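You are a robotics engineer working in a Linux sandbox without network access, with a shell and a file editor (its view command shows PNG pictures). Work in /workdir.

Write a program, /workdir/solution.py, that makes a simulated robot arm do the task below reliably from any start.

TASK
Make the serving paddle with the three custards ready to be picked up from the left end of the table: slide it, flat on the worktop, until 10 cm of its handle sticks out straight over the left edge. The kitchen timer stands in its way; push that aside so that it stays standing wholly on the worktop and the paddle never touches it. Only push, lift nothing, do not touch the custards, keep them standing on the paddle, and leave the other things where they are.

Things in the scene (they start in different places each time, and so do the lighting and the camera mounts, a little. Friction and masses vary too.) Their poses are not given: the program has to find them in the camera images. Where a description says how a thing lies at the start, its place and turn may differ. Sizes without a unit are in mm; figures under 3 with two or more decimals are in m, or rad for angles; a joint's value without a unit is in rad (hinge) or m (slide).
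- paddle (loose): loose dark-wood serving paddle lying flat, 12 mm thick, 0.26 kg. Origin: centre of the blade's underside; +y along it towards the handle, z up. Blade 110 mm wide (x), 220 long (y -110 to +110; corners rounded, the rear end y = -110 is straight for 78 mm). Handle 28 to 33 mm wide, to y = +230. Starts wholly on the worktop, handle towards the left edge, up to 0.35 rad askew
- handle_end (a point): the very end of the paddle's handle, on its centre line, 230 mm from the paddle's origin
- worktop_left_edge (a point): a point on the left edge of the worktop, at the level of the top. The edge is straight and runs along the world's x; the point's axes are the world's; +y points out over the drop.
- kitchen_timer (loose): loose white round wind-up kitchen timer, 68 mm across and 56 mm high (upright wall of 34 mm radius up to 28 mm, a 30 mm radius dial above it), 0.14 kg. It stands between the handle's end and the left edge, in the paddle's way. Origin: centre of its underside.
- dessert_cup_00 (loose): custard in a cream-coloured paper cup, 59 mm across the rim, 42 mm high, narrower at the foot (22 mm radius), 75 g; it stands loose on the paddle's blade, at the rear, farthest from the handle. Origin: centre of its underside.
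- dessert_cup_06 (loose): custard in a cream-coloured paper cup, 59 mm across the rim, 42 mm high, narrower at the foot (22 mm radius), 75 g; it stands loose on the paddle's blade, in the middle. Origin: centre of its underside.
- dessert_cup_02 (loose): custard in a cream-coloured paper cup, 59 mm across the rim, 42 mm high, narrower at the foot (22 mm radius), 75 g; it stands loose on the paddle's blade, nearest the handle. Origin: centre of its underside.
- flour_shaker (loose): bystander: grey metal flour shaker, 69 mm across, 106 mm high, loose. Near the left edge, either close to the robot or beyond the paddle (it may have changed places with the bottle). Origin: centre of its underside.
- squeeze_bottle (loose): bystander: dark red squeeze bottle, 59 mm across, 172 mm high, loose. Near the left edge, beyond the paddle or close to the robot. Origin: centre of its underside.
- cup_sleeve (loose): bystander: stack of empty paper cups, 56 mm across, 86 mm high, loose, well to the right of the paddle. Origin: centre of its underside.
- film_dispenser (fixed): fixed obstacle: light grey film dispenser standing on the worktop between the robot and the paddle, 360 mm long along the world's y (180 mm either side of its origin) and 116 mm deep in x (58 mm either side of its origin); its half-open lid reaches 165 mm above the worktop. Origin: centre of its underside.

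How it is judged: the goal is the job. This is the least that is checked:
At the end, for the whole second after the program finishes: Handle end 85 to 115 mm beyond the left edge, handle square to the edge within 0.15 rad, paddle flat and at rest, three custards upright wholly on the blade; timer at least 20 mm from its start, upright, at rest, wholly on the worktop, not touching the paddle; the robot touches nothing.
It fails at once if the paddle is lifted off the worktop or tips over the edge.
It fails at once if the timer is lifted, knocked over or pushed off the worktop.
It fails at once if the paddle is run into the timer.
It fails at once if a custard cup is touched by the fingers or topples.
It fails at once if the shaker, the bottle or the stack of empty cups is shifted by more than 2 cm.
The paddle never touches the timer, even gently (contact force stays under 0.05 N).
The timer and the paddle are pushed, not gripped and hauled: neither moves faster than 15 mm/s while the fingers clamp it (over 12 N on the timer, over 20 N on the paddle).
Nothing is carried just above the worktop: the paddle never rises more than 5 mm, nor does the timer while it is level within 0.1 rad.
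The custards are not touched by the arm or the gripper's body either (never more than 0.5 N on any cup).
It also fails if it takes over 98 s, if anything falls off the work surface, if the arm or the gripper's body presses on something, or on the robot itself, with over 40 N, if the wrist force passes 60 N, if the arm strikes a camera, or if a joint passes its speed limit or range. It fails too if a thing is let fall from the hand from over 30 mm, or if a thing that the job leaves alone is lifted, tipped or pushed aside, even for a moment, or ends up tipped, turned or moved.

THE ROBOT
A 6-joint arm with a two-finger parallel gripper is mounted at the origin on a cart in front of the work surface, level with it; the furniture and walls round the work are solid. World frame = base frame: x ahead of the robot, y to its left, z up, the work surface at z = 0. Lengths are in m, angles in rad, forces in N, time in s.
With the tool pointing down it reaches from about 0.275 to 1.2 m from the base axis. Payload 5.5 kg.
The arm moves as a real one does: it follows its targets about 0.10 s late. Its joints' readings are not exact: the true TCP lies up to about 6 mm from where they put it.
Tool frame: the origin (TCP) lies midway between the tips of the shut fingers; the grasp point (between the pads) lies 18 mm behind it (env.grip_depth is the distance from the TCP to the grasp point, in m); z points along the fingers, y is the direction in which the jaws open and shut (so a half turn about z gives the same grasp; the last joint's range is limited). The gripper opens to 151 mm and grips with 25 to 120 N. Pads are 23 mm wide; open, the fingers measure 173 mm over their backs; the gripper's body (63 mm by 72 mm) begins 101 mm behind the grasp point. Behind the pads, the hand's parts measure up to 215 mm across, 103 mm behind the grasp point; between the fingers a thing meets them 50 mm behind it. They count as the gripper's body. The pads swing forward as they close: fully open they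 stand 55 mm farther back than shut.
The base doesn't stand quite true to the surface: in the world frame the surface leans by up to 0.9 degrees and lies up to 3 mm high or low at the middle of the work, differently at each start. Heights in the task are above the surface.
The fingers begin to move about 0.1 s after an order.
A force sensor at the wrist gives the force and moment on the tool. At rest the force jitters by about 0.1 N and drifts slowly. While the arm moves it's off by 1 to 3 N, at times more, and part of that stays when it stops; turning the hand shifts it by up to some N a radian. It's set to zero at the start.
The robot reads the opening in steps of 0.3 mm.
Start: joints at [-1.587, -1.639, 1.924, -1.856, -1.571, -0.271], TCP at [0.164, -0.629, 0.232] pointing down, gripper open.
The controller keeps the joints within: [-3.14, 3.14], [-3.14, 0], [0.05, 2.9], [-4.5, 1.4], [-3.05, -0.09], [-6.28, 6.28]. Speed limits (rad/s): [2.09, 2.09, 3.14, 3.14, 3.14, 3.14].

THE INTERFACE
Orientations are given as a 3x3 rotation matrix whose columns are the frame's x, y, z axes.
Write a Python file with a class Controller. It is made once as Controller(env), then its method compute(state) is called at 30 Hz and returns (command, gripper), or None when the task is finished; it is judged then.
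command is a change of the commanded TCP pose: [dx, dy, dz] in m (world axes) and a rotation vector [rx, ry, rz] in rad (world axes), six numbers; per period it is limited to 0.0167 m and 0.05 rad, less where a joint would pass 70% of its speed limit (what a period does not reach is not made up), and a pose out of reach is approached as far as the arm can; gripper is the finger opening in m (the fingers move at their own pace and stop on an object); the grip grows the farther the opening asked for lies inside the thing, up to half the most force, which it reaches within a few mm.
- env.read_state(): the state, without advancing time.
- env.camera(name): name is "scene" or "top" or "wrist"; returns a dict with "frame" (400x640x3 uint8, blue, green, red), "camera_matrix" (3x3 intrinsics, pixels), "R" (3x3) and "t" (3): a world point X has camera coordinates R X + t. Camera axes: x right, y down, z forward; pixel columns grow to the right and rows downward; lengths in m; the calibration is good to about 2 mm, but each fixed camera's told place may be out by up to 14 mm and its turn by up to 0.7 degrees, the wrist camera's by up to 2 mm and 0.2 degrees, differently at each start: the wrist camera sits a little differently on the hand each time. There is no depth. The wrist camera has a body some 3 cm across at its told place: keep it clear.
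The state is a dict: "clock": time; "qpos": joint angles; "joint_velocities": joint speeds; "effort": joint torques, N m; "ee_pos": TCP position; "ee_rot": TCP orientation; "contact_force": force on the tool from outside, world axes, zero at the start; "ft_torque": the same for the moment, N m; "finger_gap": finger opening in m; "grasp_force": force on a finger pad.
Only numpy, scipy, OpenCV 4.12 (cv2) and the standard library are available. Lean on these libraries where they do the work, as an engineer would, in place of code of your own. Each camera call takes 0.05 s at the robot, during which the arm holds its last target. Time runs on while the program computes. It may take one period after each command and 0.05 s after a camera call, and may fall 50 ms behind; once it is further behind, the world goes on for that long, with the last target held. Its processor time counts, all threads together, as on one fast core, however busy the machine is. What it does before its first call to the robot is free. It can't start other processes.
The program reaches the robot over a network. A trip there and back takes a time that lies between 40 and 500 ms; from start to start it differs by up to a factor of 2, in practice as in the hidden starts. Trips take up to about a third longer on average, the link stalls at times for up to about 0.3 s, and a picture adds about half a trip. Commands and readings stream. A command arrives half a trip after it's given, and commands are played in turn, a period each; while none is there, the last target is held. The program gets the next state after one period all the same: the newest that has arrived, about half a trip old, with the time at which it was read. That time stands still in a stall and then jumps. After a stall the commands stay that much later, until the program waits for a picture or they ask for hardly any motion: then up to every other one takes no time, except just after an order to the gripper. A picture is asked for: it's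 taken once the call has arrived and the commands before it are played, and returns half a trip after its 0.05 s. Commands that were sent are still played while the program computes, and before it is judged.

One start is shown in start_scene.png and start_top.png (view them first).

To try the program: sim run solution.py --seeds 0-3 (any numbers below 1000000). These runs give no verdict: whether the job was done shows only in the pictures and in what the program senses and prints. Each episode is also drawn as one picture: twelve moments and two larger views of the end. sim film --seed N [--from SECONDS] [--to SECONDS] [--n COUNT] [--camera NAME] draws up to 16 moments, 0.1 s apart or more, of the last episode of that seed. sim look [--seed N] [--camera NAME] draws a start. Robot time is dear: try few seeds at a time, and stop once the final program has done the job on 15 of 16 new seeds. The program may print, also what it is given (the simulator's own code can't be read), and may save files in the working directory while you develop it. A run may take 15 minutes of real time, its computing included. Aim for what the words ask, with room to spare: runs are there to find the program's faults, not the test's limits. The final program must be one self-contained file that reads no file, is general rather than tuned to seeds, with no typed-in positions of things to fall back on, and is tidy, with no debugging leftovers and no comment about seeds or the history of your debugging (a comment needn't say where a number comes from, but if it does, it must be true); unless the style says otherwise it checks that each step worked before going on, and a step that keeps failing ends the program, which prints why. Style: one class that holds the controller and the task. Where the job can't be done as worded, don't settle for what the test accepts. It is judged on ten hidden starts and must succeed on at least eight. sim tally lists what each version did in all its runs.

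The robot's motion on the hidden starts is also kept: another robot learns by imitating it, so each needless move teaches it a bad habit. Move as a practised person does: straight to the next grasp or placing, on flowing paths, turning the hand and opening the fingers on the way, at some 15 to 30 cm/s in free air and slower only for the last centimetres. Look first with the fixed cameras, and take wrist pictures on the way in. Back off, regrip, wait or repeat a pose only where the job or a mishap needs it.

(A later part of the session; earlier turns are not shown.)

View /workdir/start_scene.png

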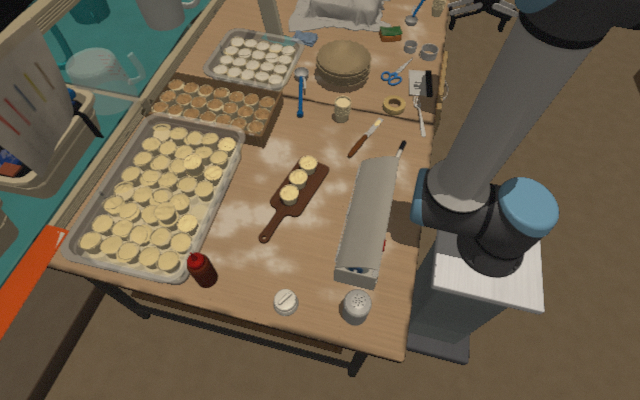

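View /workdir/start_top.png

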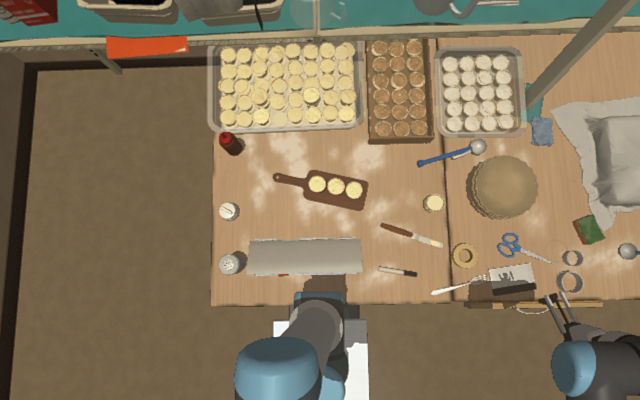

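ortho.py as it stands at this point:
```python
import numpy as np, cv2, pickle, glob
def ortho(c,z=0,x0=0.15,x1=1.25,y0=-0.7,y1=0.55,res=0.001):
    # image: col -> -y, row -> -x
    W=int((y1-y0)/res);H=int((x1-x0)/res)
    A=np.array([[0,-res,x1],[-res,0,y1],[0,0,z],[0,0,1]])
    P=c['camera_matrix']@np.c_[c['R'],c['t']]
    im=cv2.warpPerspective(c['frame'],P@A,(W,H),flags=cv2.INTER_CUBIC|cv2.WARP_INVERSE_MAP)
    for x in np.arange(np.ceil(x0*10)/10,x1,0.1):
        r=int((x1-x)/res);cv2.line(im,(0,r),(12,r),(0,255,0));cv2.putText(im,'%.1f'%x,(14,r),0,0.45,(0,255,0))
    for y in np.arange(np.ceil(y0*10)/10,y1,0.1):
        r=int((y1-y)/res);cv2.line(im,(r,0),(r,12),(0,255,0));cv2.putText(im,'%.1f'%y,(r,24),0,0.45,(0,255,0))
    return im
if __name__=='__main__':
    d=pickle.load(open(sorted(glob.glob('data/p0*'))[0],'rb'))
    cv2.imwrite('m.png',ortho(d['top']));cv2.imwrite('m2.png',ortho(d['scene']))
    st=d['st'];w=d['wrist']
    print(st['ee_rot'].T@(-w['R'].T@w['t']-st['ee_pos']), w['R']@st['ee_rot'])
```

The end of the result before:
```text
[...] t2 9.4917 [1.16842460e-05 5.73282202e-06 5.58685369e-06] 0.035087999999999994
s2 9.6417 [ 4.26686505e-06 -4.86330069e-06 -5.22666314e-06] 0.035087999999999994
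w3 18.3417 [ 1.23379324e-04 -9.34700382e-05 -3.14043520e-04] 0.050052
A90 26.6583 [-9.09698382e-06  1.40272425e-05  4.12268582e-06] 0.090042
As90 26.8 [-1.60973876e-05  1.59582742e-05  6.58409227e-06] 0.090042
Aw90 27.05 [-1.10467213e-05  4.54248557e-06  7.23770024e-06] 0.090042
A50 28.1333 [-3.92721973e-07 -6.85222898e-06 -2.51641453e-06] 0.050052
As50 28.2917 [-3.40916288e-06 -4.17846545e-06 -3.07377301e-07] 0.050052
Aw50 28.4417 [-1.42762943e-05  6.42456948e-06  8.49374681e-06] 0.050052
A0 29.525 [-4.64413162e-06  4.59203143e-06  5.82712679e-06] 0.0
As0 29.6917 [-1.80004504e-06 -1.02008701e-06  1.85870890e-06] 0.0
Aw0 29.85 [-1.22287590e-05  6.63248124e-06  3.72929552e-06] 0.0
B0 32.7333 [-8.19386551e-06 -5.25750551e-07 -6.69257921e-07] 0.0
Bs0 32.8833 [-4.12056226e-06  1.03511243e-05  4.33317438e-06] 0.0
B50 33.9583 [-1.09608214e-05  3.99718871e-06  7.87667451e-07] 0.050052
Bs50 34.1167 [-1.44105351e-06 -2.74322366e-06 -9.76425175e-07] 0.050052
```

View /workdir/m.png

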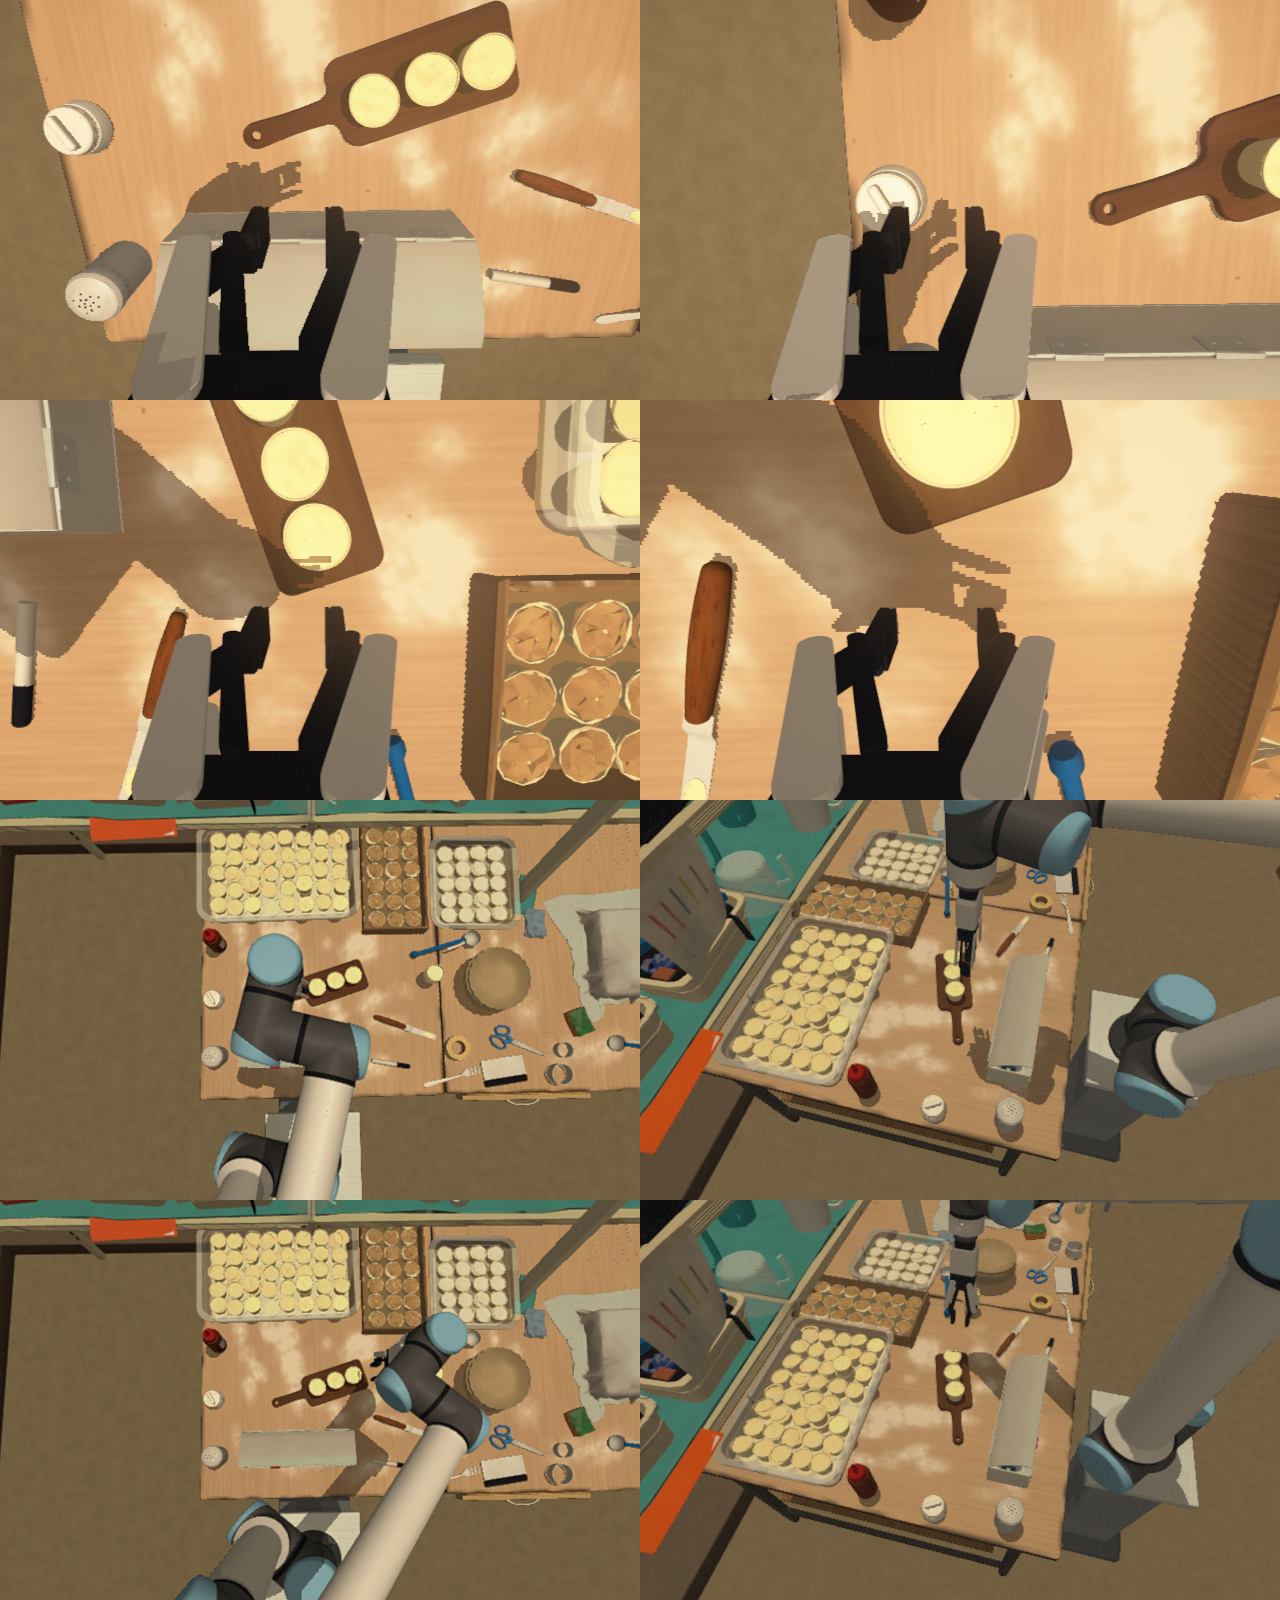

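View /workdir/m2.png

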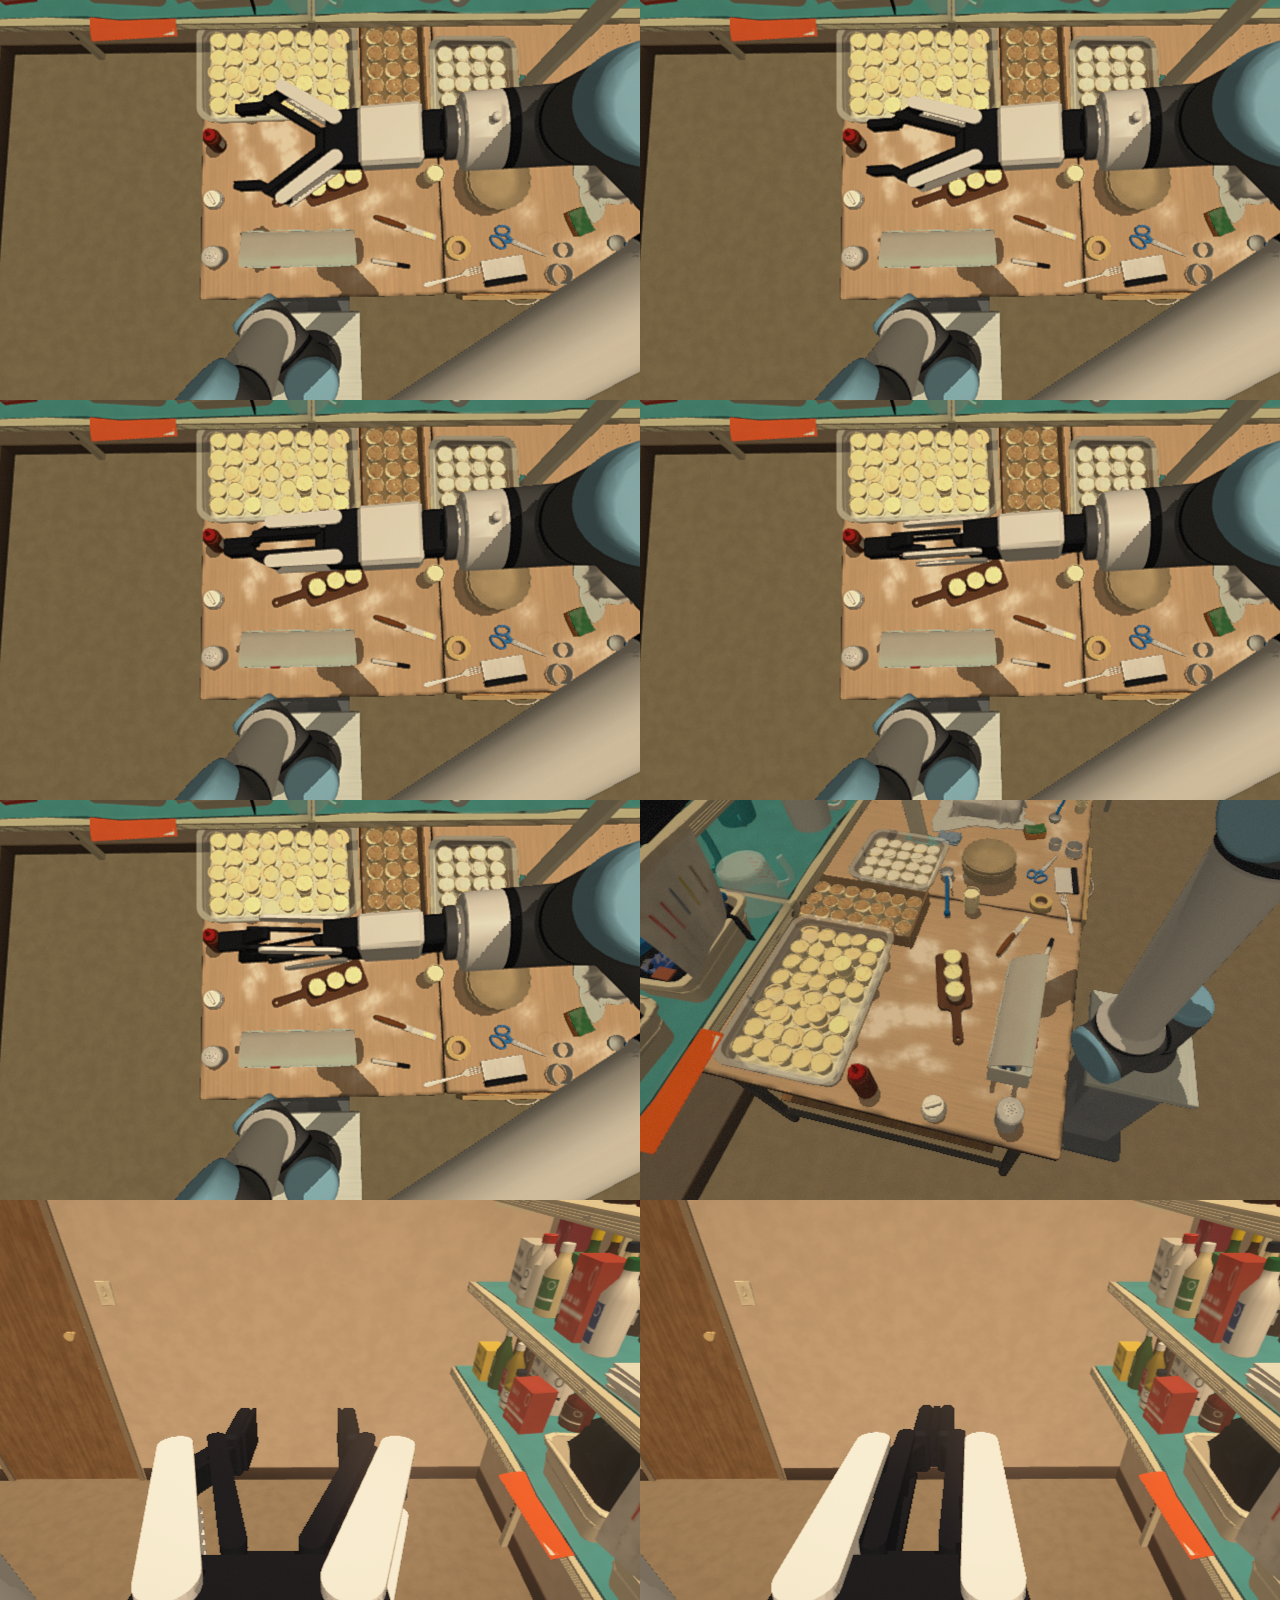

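```bash
cd /workdir; cat > meas.py <<'E'
import pickle,cv2,numpy as np
P,L=pickle.load(open('data/dev1.pkl','rb'))
def plane(c,o,u,v,W,H,res):
    A=np.r_[np.c_[u*res,v*res,o],[[0,0,1]]]
    M=c['camera_matrix']@np.c_[c['R'],c['t']]
    return cv2.warpPerspective(c['frame'],M@A,(W,H),flags=cv2.INTER_CUBIC|cv2.WARP_INVERSE_MAP)
out=[]
for k in ['A0','A50','A90','B0']:
    c=P[k];R=c['st']['ee_rot'];p=c['st']['ee_pos']
    u=-R[:,2];v=R[:,1] if k[0]=='A' else R[:,0]
    im=plane(c,p-u*0.03-v*0.1,u,v,900,600,1/3000)
    for i in range(0,900,30): cv2.line(im,(i,0),(i,600),(0,255,0) if i%150==90 else (0,120,0))
    for i in range(0,600,30): cv2.line(im,(0,i),(900,i),(0,255,0) if i%150==0 else (0,120,0))
    out.append(im)
cv2.imwrite('m.png',np.vstack([np.hstack(out[:2]),np.hstack(out[2:])]))
c=P['w0']
im=plane(c,np.array([0.75,0.2,0.0155]),np.array([0,-1,0]),np.array([-1,0,0]),1600,1100,1/4000)
cv2.imwrite('m2.png',im)
E
python3 meas.py
```

View /workdir/m.png

View /workdir/m2.png

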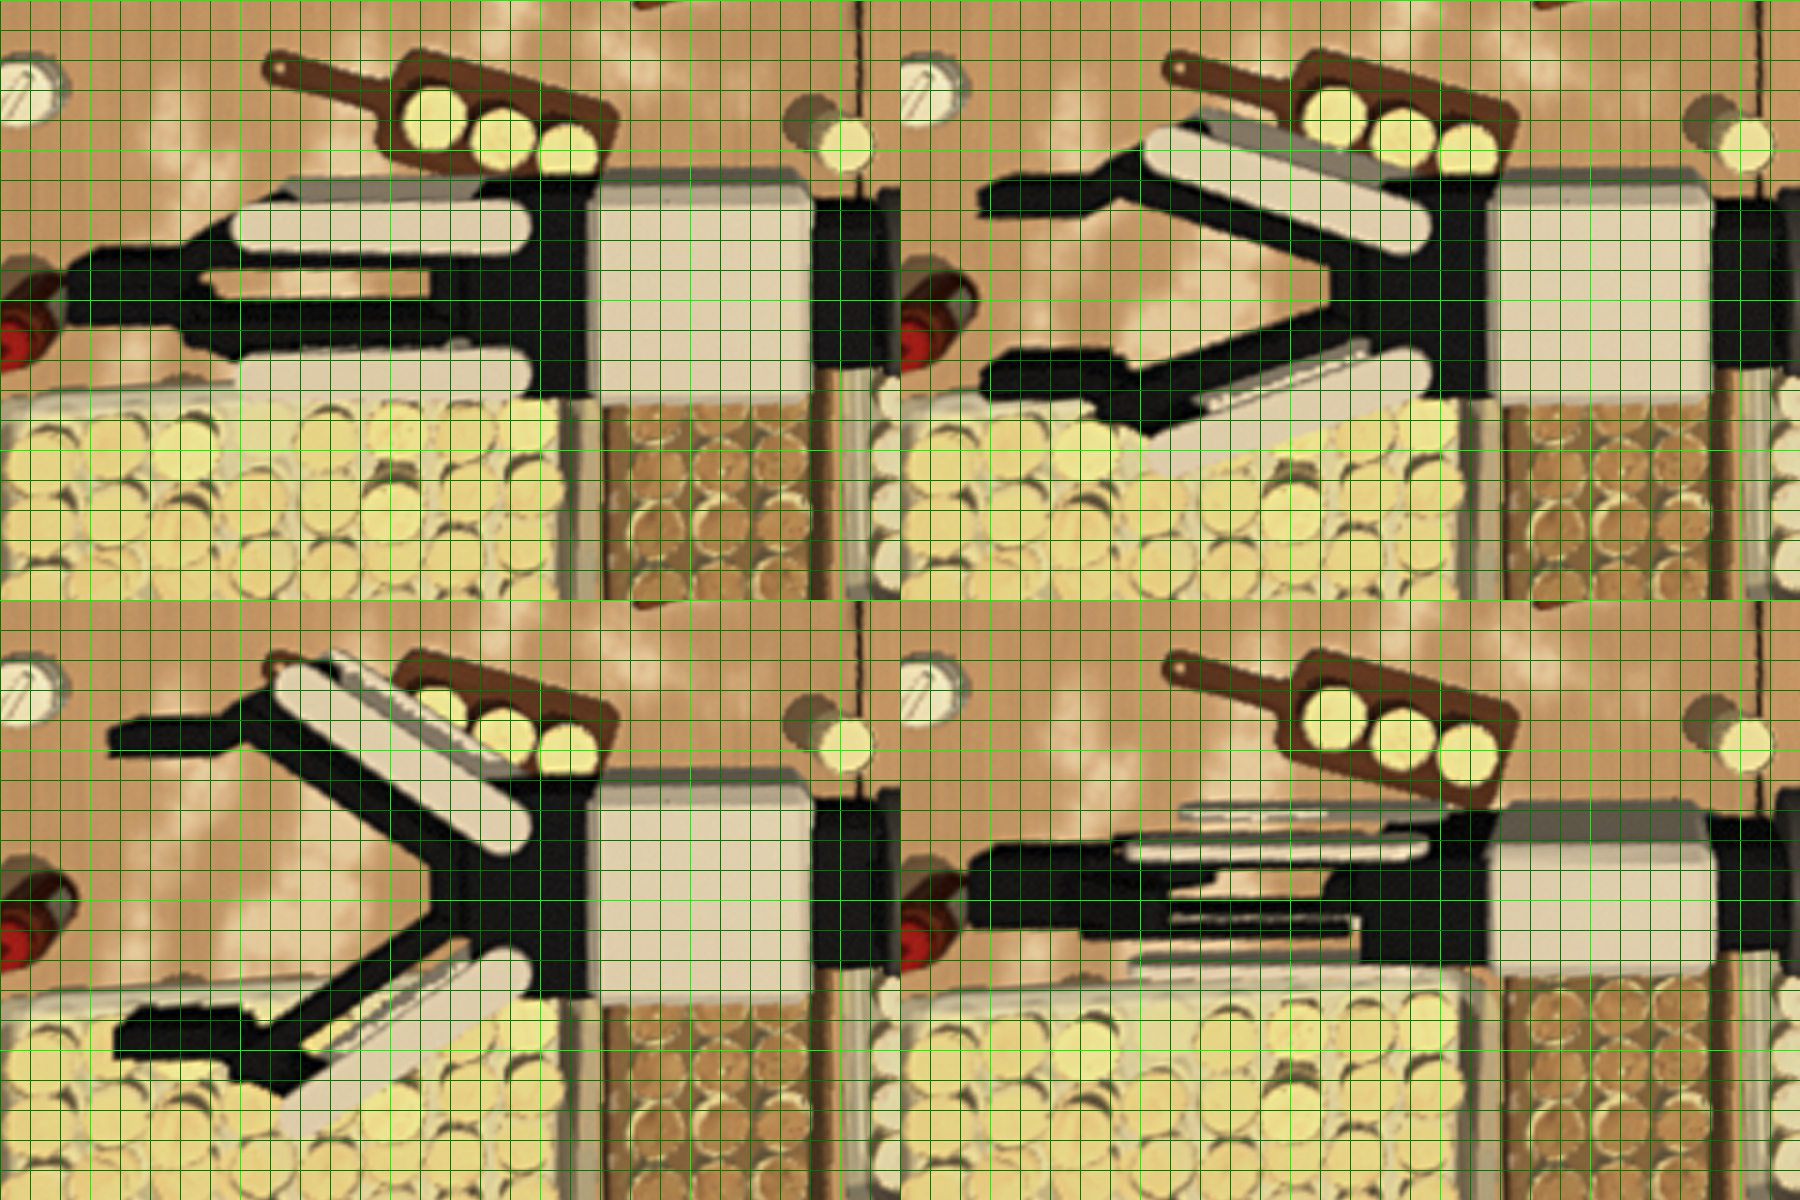

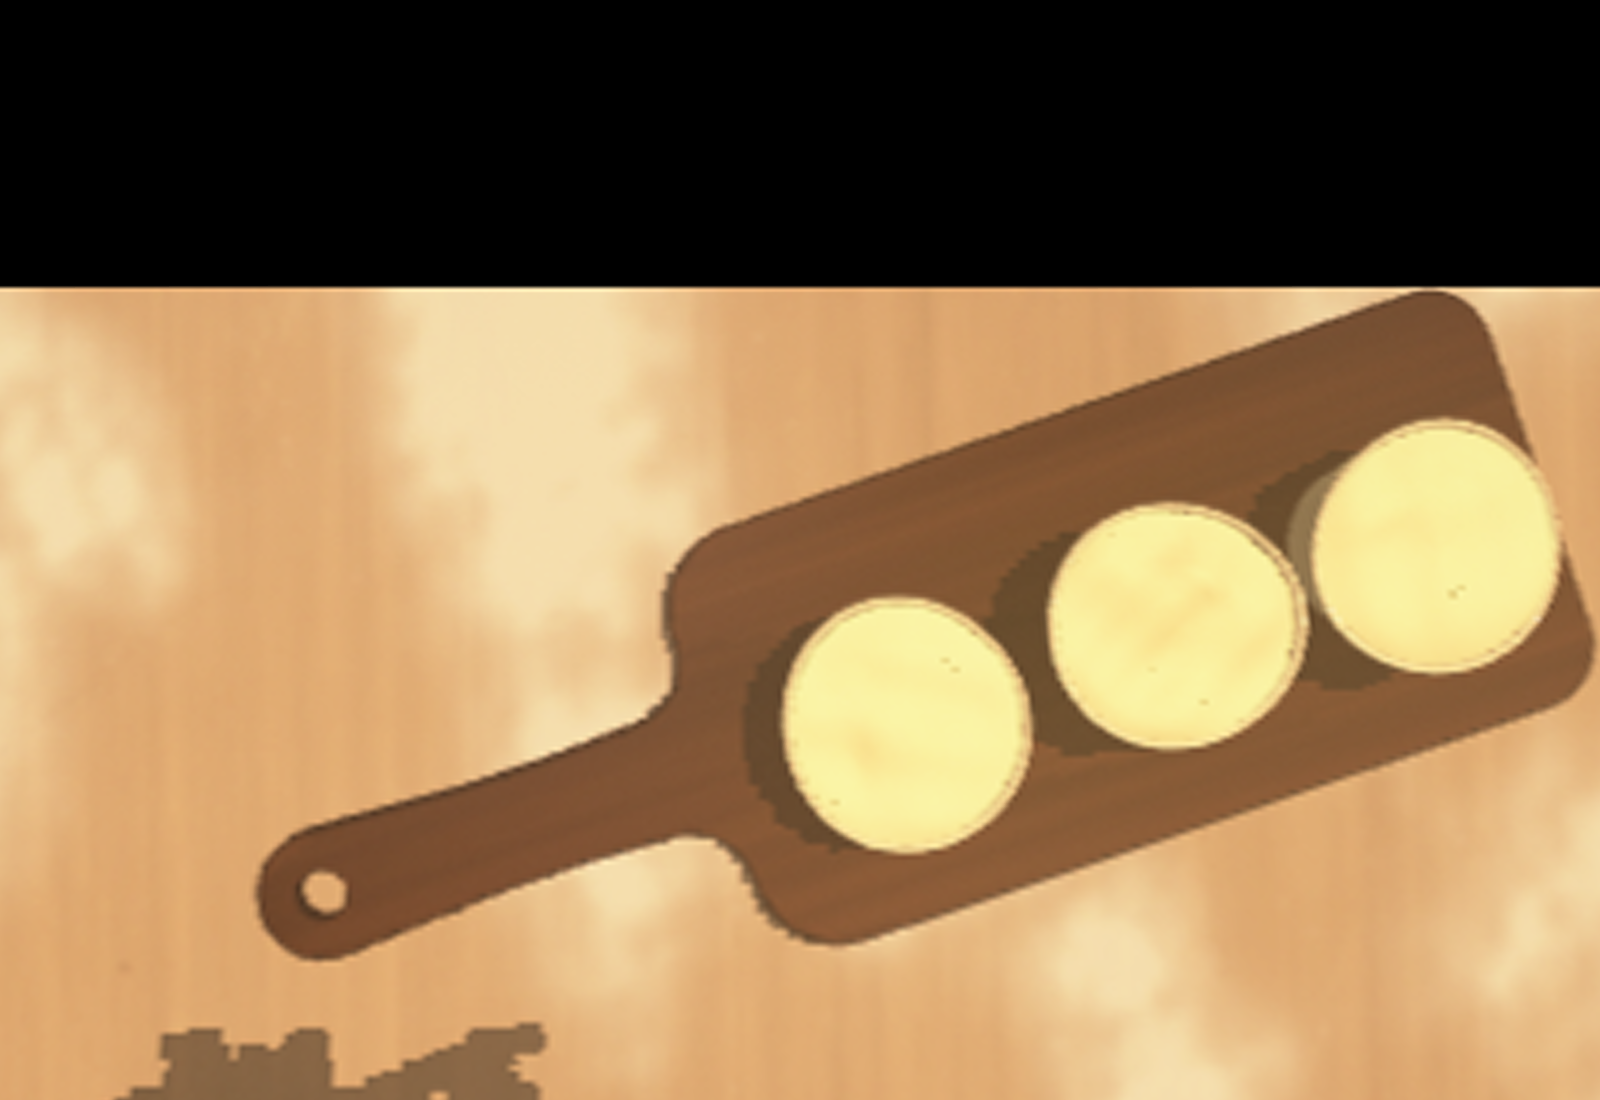

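```bash
cd /workdir; for s in $(seq 48 119); do p=$(sim look --seed $s --camera top | awk '{print $2}'); mv $p looks/top_$s.png; done
cat > calib.py <<'E'
import pickle,cv2,numpy as np
P,L=pickle.load(open('data/dev1.pkl','rb'))
out={}
sift=cv2.SIFT_create(contrastThreshold=0.015)
def feat(im,m=None):
    g=cv2.createCLAHE(2,(4,4)).apply(cv2.cvtColor(im,cv2.COLOR_BGR2GRAY));return sift.detectAndCompute(g,m)
for cam,n in (('top',120),('scene',48)):
    c=P[cam];K=c['camera_matrix'];H=K@np.c_[c['R'][:,:2],c['t']]
    m=np.zeros((400,640),np.uint8)
    q=np.array([[0.2,0.39],[1.1,0.39],[1.1,-0.9],[0.2,-0.9]]);cv2.fillPoly(m,[cv2.perspectiveTransform(q[None],H)[0].astype(np.int32)],255)
    k0,d0=feat(c['frame'],m)
    for s in range(n):
        im=cv2.imread(f'looks/{cam}_{s}.png');k,d=feat(im)
        ms=[a for a,b in cv2.BFMatcher().knnMatch(d0,d,k=2) if a.distance<0.8*b.distance]
        a=np.array([k0[x.queryIdx].pt for x in ms]);b=np.array([k[x.trainIdx].pt for x in ms])
        X=np.c_[cv2.perspectiveTransform(a[None],np.linalg.inv(H))[0],np.zeros(len(a))]
        ok,r,t,inl=cv2.solvePnPRansac(X,b,K,None,cv2.Rodrigues(c['R'])[0],c['t'].copy().reshape(3,1),True,200,1.5)
        R=cv2.Rodrigues(r)[0];out[cam,s]=dict(frame=im,camera_matrix=K,R=R,t=t.ravel())
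        if len(inl)<60 or s<4: print(cam,s,len(inl),(-R.T@t).ravel().round(3))
pickle.dump(out,open('data/looks.pkl','wb'))
E
python3 calib.py
cat > v.py <<'E'
import pickle,cv2,numpy as np
from ortho import ortho
D=pickle.load(open('data/looks.pkl','rb'))
rows=[]
for s in (4,14,20,23,25,24):
    o=ortho(D['top',s],res=0.0025,x1=0.95,y0=-0.6,y1=0.5)
    l=np.log(o.astype(np.float32)+4)
    f=[l[...,2]-l[...,1],l[...,2]-l[...,0],l[...,1]]
    r=[o]
    for a,k in zip(f,(400,200,150)):
        r.append(cv2.applyColorMap(np.clip(128+(a-np.median(a[80:220,60:320]))*k,0,255).astype(np.uint8),cv2.COLORMAP_TURBO))
    rows.append(np.hstack(r))
cv2.imwrite('m.png',np.vstack(rows))
E
python3 v.py
```

View /workdir/m.png

```text
top 0 126 [ 0.377 -0.005  1.347]
top 1 358 [ 0.371 -0.014  1.339]
top 2 76 [ 0.377 -0.     1.367]
top 3 123 [ 0.419 -0.012  1.374]
top 11 48 [ 0.416 -0.006  1.356]
top 20 55 [ 0.426 -0.005  1.369]
top 23 34 [ 0.374 -0.015  1.371]
top 45 38 [ 0.409 -0.006  1.363]
top 52 32 [4.350e-01 1.000e-03 1.386e+00]
top 97 55 [ 0.424 -0.015  1.369]
top 106 29 [ 0.445 -0.034  1.38 ]
top 110 33 [0.407 0.035 1.35 ]
top 111 29 [ 0.395 -0.02   1.343]
scene 0 24 [0.24  0.617 0.874]
scene 1 43 [0.416 0.599 1.012]
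scene 2 12 [0.398 0.554 1.031]
scene 3 15 [0.425 0.506 1.088]
scene 4 16 [0.417 0.587 1.039]
scene 5 33 [0.452 0.608 1.036]
scene 6 16 [0.473 0.622 0.999]
scene 7 19 [0.367 0.533 1.028]
scene 8 37 [0.34  0.582 1.016]
scene 9 46 [0.375 0.615 0.993]
scene 10 15 [0.39  0.596 1.   ]
scene 11 18 [0.365 0.623 0.932]
scene 12 45 [0.397 0.61  0.995]
scene 13 44 [0.394 0.597 0.989]
scene 14 36 [0.38  0.591 0.984]
scene 15 34 [0.366 0.59  1.001]
scene 16 34 [0.394 0.6   0.993]
scene 17 18 [0.442 0.431 1.139]
scene 18 24 [0.397 0.571 1.042]
scene 19 39 [0.343 0.616 0.964]
scene 20 10 [0.661 0.74  1.027]
scene 21 21 [0.198 0.609 0.838]
scene 22 16 [0.45  0.588 1.045]
scene 23 7 [0.365 0.45  1.108]
scene 24 30 [0.395 0.586 1.007]
scene 25 17 [0.343 0.575 0.96 ]
scene 26 32 [0.324 0.608 0.981]
scene 27 39 [0.379 0.654 0.986]
scene 28 28 [0.359 0.589 1.03 ]
scene 29 19 [0.322 0.719 0.921]
scene 30 36 [0.338 0.584 1.008]
scene 31 19 [0.392 0.538 1.037]
scene 32 32 [0.302 0.55  0.973]
scene 33 31 [0.36  0.616 0.986]
scene 34 19 [0.411 0.51  1.056]
scene 35 43 [0.345 0.611 0.967]
scene 36 28 [0.372 0.578 0.988]
scene 37 39 [0.289 0.585 0.962]
scene 38 19 [0.359 0.61  1.02 ]
scene 39 22 [0.343 0.597 0.976]
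scene 40 14 [0.442 1.001 0.719]
scene 41 29 [0.355 0.564 1.016]
scene 42 17 [0.451 0.609 1.044]
scene 43 33 [0.372 0.619 0.954]
scene 44 33 [0.407 0.608 1.004]
scene 45 7 [0.381 0.434 1.122]
scene 46 24 [0.377 0.578 1.025]
scene 47 35 [0.361 0.581 1.013]
```

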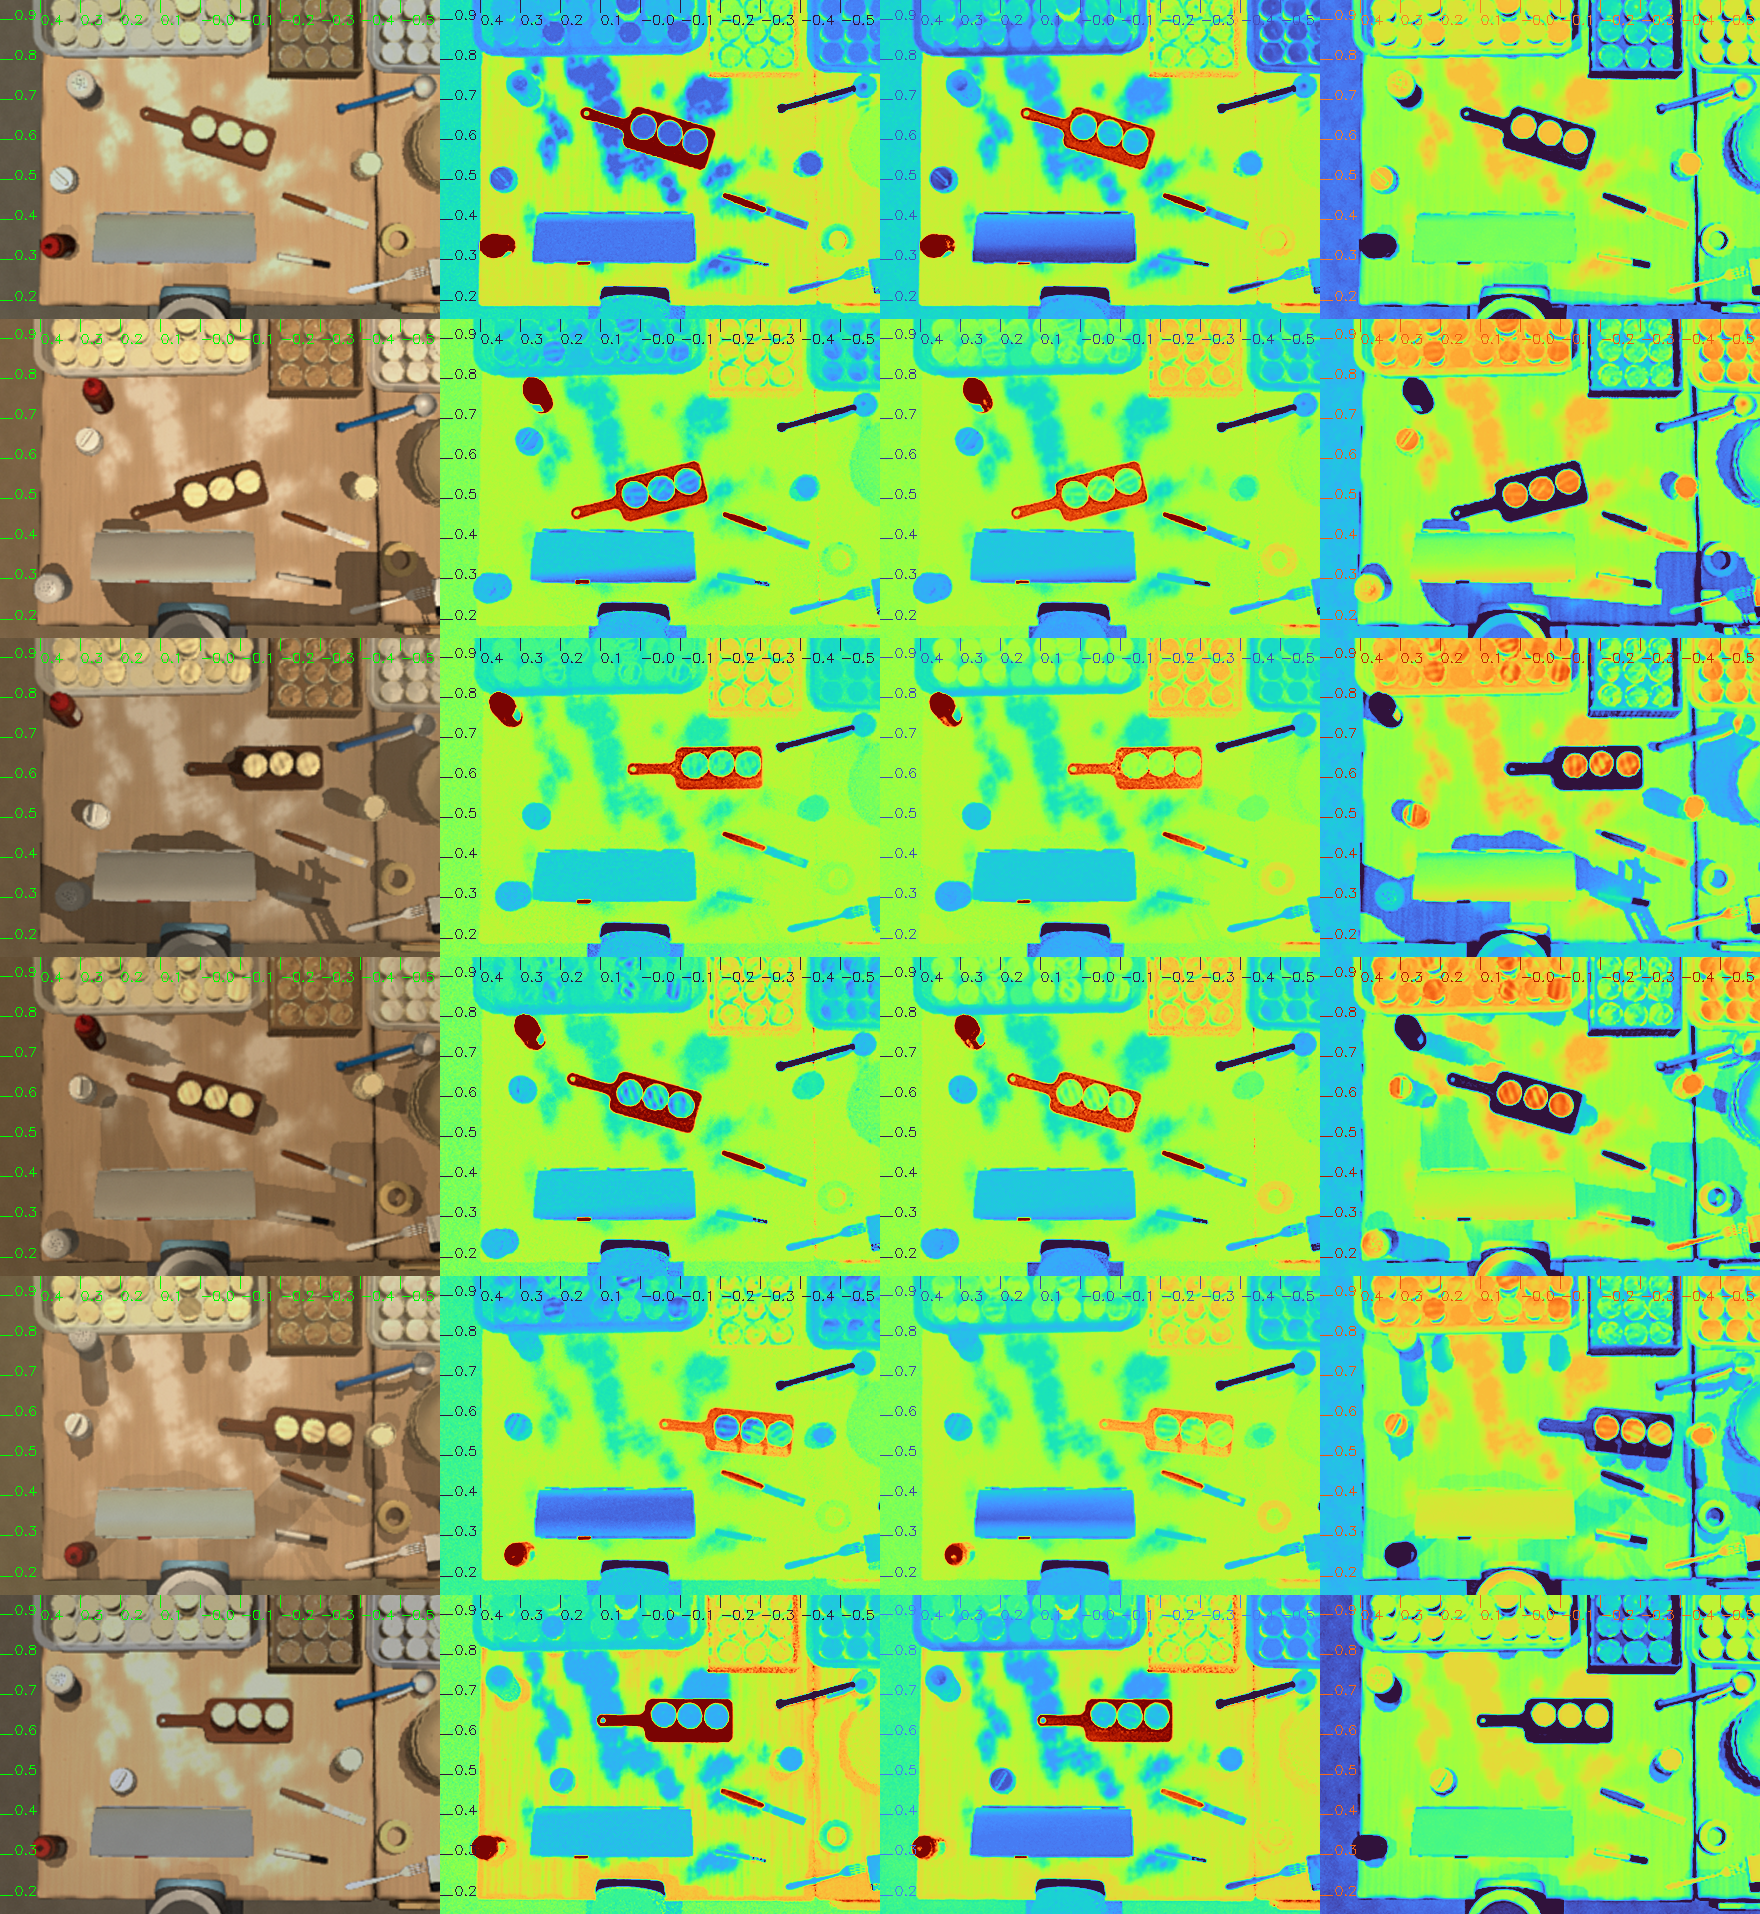

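```bash
cd /workdir; cat > meas2.py <<'E'
import pickle,cv2,numpy as np
from meas import plane,P,L
a=[plane(P[k],np.array([0.8,0.45,0.003]),np.array([0,-1,0]),np.array([-1,0,0]),300,1200,1/2000) for k in ('w0','w1','s0','t0')]
for im in a:
    for y in (0.38,0.39,0.40): cv2.line(im,(int((0.45-y)*2000),0),(int((0.45-y)*2000),30),(0,255,0))
z=cv2.resize(P['w3']['frame'][60:160,220:270],None,fx=12,fy=12,interpolation=cv2.INTER_NEAREST)
cv2.imwrite('m.png',np.hstack(a+[z]))
for st,p,R,g in L[:130:6]: print(round(st['clock'],2),round(st['finger_gap'],4),st['contact_force'].round(1),(p-st['ee_pos']).round(4),st['qpos'].round(2))
for st,p,R,g in L[130:300:8]: print(round(st['clock'],2),st['contact_force'].round(1),st['qpos'].round(2))
E
python3 meas2.py
```

View /workdir/m.png

```text
0.0 0.1507 [0. 0. 0.] [0.0001 0.0002 0.    ] [-1.59 -1.64  1.92 -1.86 -1.57 -0.27]
0.5 0.1489 [-0.3 -0.3  0.3] [0.0058 0.011  0.0006] [-1.59 -1.64  1.93 -1.86 -1.57 -0.27]
0.7 0.1228 [-0.2 -0.7 -0.8] [0.0139 0.0264 0.0015] [-1.58 -1.66  1.94 -1.85 -1.57 -0.28]
0.89 0.0862 [-0.4 -0.8 -0.3] [0.0218 0.0416 0.0023] [-1.56 -1.69  1.97 -1.85 -1.57 -0.31]
1.1 0.0524 [-0.9 -0.3 -0.3] [0.0272 0.0522 0.0029] [-1.52 -1.75  2.01 -1.83 -1.57 -0.35]
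1.3 0.0351 [0.1 0.7 1.5] [0.0319 0.0612 0.0033] [-1.46 -1.82  2.06 -1.81 -1.57 -0.39]
1.47 0.0351 [ 0.6  0.8 -0.9] [0.0413 0.0794 0.0044] [-1.4  -1.87  2.09 -1.79 -1.57 -0.42]
1.7 0.0351 [-0.5 -0.1 -0.4] [0.038  0.0732 0.004 ] [-1.29 -1.96  2.14 -1.75 -1.57 -0.45]
1.89 0.0351 [0.1 0.6 1.1] [0.0399 0.0772 0.0042] [-1.17 -2.01  2.16 -1.72 -1.57 -0.45]
2.1 0.0351 [ 0.6  1.3 -0.3] [0.0376 0.0729 0.004 ] [-1.01 -2.05  2.17 -1.7  -1.57 -0.43]
2.3 0.0351 [1.7 1.7 0.2] [0.0355 0.0687 0.0038] [-0.84 -2.05  2.17 -1.69 -1.57 -0.39]
2.5 0.0351 [1.4 2.3 0.1] [0.032  0.0619 0.0034] [-0.68 -2.04  2.16 -1.69 -1.57 -0.34]
2.7 0.0351 [0.9 1.2 0.8] [0.0271 0.0524 0.0028] [-0.53 -2.    2.13 -1.7  -1.57 -0.3 ]
2.9 0.0351 [0.3 2.5 0.1] [0.0208 0.0402 0.0021] [-0.4  -1.96  2.1  -1.72 -1.57 -0.27]
3.1 0.0351 [ 0.8  2.2 -0.3] [0.0132 0.0253 0.0014] [-0.32 -1.92  2.08 -1.73 -1.57 -0.25]
3.3 0.0351 [ 0.8  2.7 -0.2] [0.0042 0.0081 0.0004] [-0.26 -1.9   2.06 -1.73 -1.57 -0.25]
3.68 0.0351 [ 0.8  2.  -0. ] [ 0. -0.  0.] [-0.24 -1.89  2.05 -1.74 -1.57 -0.24]
3.89 0.0351 [ 0.7  2.  -0.1] [ 0.0001  0.0003 -0.0002] [-0.24 -1.89  2.05 -1.74 -1.57 -0.24]
4.56 0.0351 [0.8 1.4 0.4] [ 0.0018  0.0144 -0.0075] [-0.24 -1.89  2.05 -1.74 -1.57 -0.24]
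4.77 0.0351 [0.7 0.7 0.6] [ 0.0042  0.0331 -0.0173] [-0.22 -1.89  2.07 -1.76 -1.57 -0.22]
4.97 0.0351 [0.3 0.9 1. ] [ 0.0056  0.0451 -0.0236] [-0.16 -1.88  2.09 -1.82 -1.57 -0.16]
5.17 0.0351 [0.3 1.  0.4] [ 0.0062  0.0499 -0.0261] [-0.08 -1.86  2.13 -1.9  -1.57 -0.08]
5.31 [-0.   1.8  0.2] [-0.02 -1.84  2.15 -1.96 -1.57 -0.02]
5.58 [1.2 2.4 0. ] [ 0.1  -1.79  2.19 -2.09 -1.58  0.1 ]
5.83 [ 0.5  2.7 -0.1] [ 0.18 -1.75  2.2  -2.18 -1.6   0.18]
6.11 [0.3 2.2 0.1] [ 0.21 -1.73  2.2  -2.21 -1.61  0.21]
6.55 [0.2 2.9 0.4] [ 0.21 -1.73  2.21 -2.21 -1.61  0.2 ]
6.81 [ 0.2  3.2 -0.6] [ 0.17 -1.74  2.22 -2.22 -1.59  0.11]
7.08 [-0.1  2.9  0.6] [ 0.06 -1.78  2.25 -2.21 -1.54 -0.14]
7.35 [-1.3  2.1  0.6] [-0.09 -1.81  2.27 -2.18 -1.48 -0.48]
7.62 [-0.8  1.6 -0.4] [-0.26 -1.82  2.26 -2.12 -1.43 -0.89]
7.88 [-0.5  2.9 -0.2] [-0.42 -1.79  2.23 -2.05 -1.39 -1.29]
8.14 [-0.7  2.4  0.8] [-0.54 -1.73  2.17 -1.99 -1.38 -1.65]
8.42 [-0.8  2.1  1.2] [-0.63 -1.66  2.09 -1.93 -1.39 -1.96]
8.68 [-1.   1.9 -0.3] [-0.68 -1.6   2.03 -1.89 -1.41 -2.17]
8.94 [-1.6  1.7 -0.1] [-0.7  -1.57  2.   -1.87 -1.42 -2.27]
9.71 [-1.3  2.4  0.2] [-0.7  -1.57  2.   -1.87 -1.42 -2.28]
9.97 [-1.6  2.4  0.2] [-0.7  -1.57  2.   -1.88 -1.42 -2.28]
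10.24 [-1.3  2.4  1.2] [-0.7  -1.55  2.03 -1.94 -1.45 -2.27]
10.51 [-0.7  1.9  0. ] [-0.69 -1.53  2.07 -2.04 -1.48 -2.27]
10.78 [-1.9  3.3  0.1] [-0.69 -1.49  2.11 -2.15 -1.52 -2.26]
11.03 [-1.7  2.4  0.2] [-0.68 -1.46  2.14 -2.24 -1.55 -2.25]
11.31 [-1.5  2.7 -0.3] [-0.68 -1.44  2.16 -2.28 -1.57 -2.25]
11.57 [-1.2  2.5  0. ] [-0.68 -1.44  2.16 -2.29 -1.57 -2.25]
```

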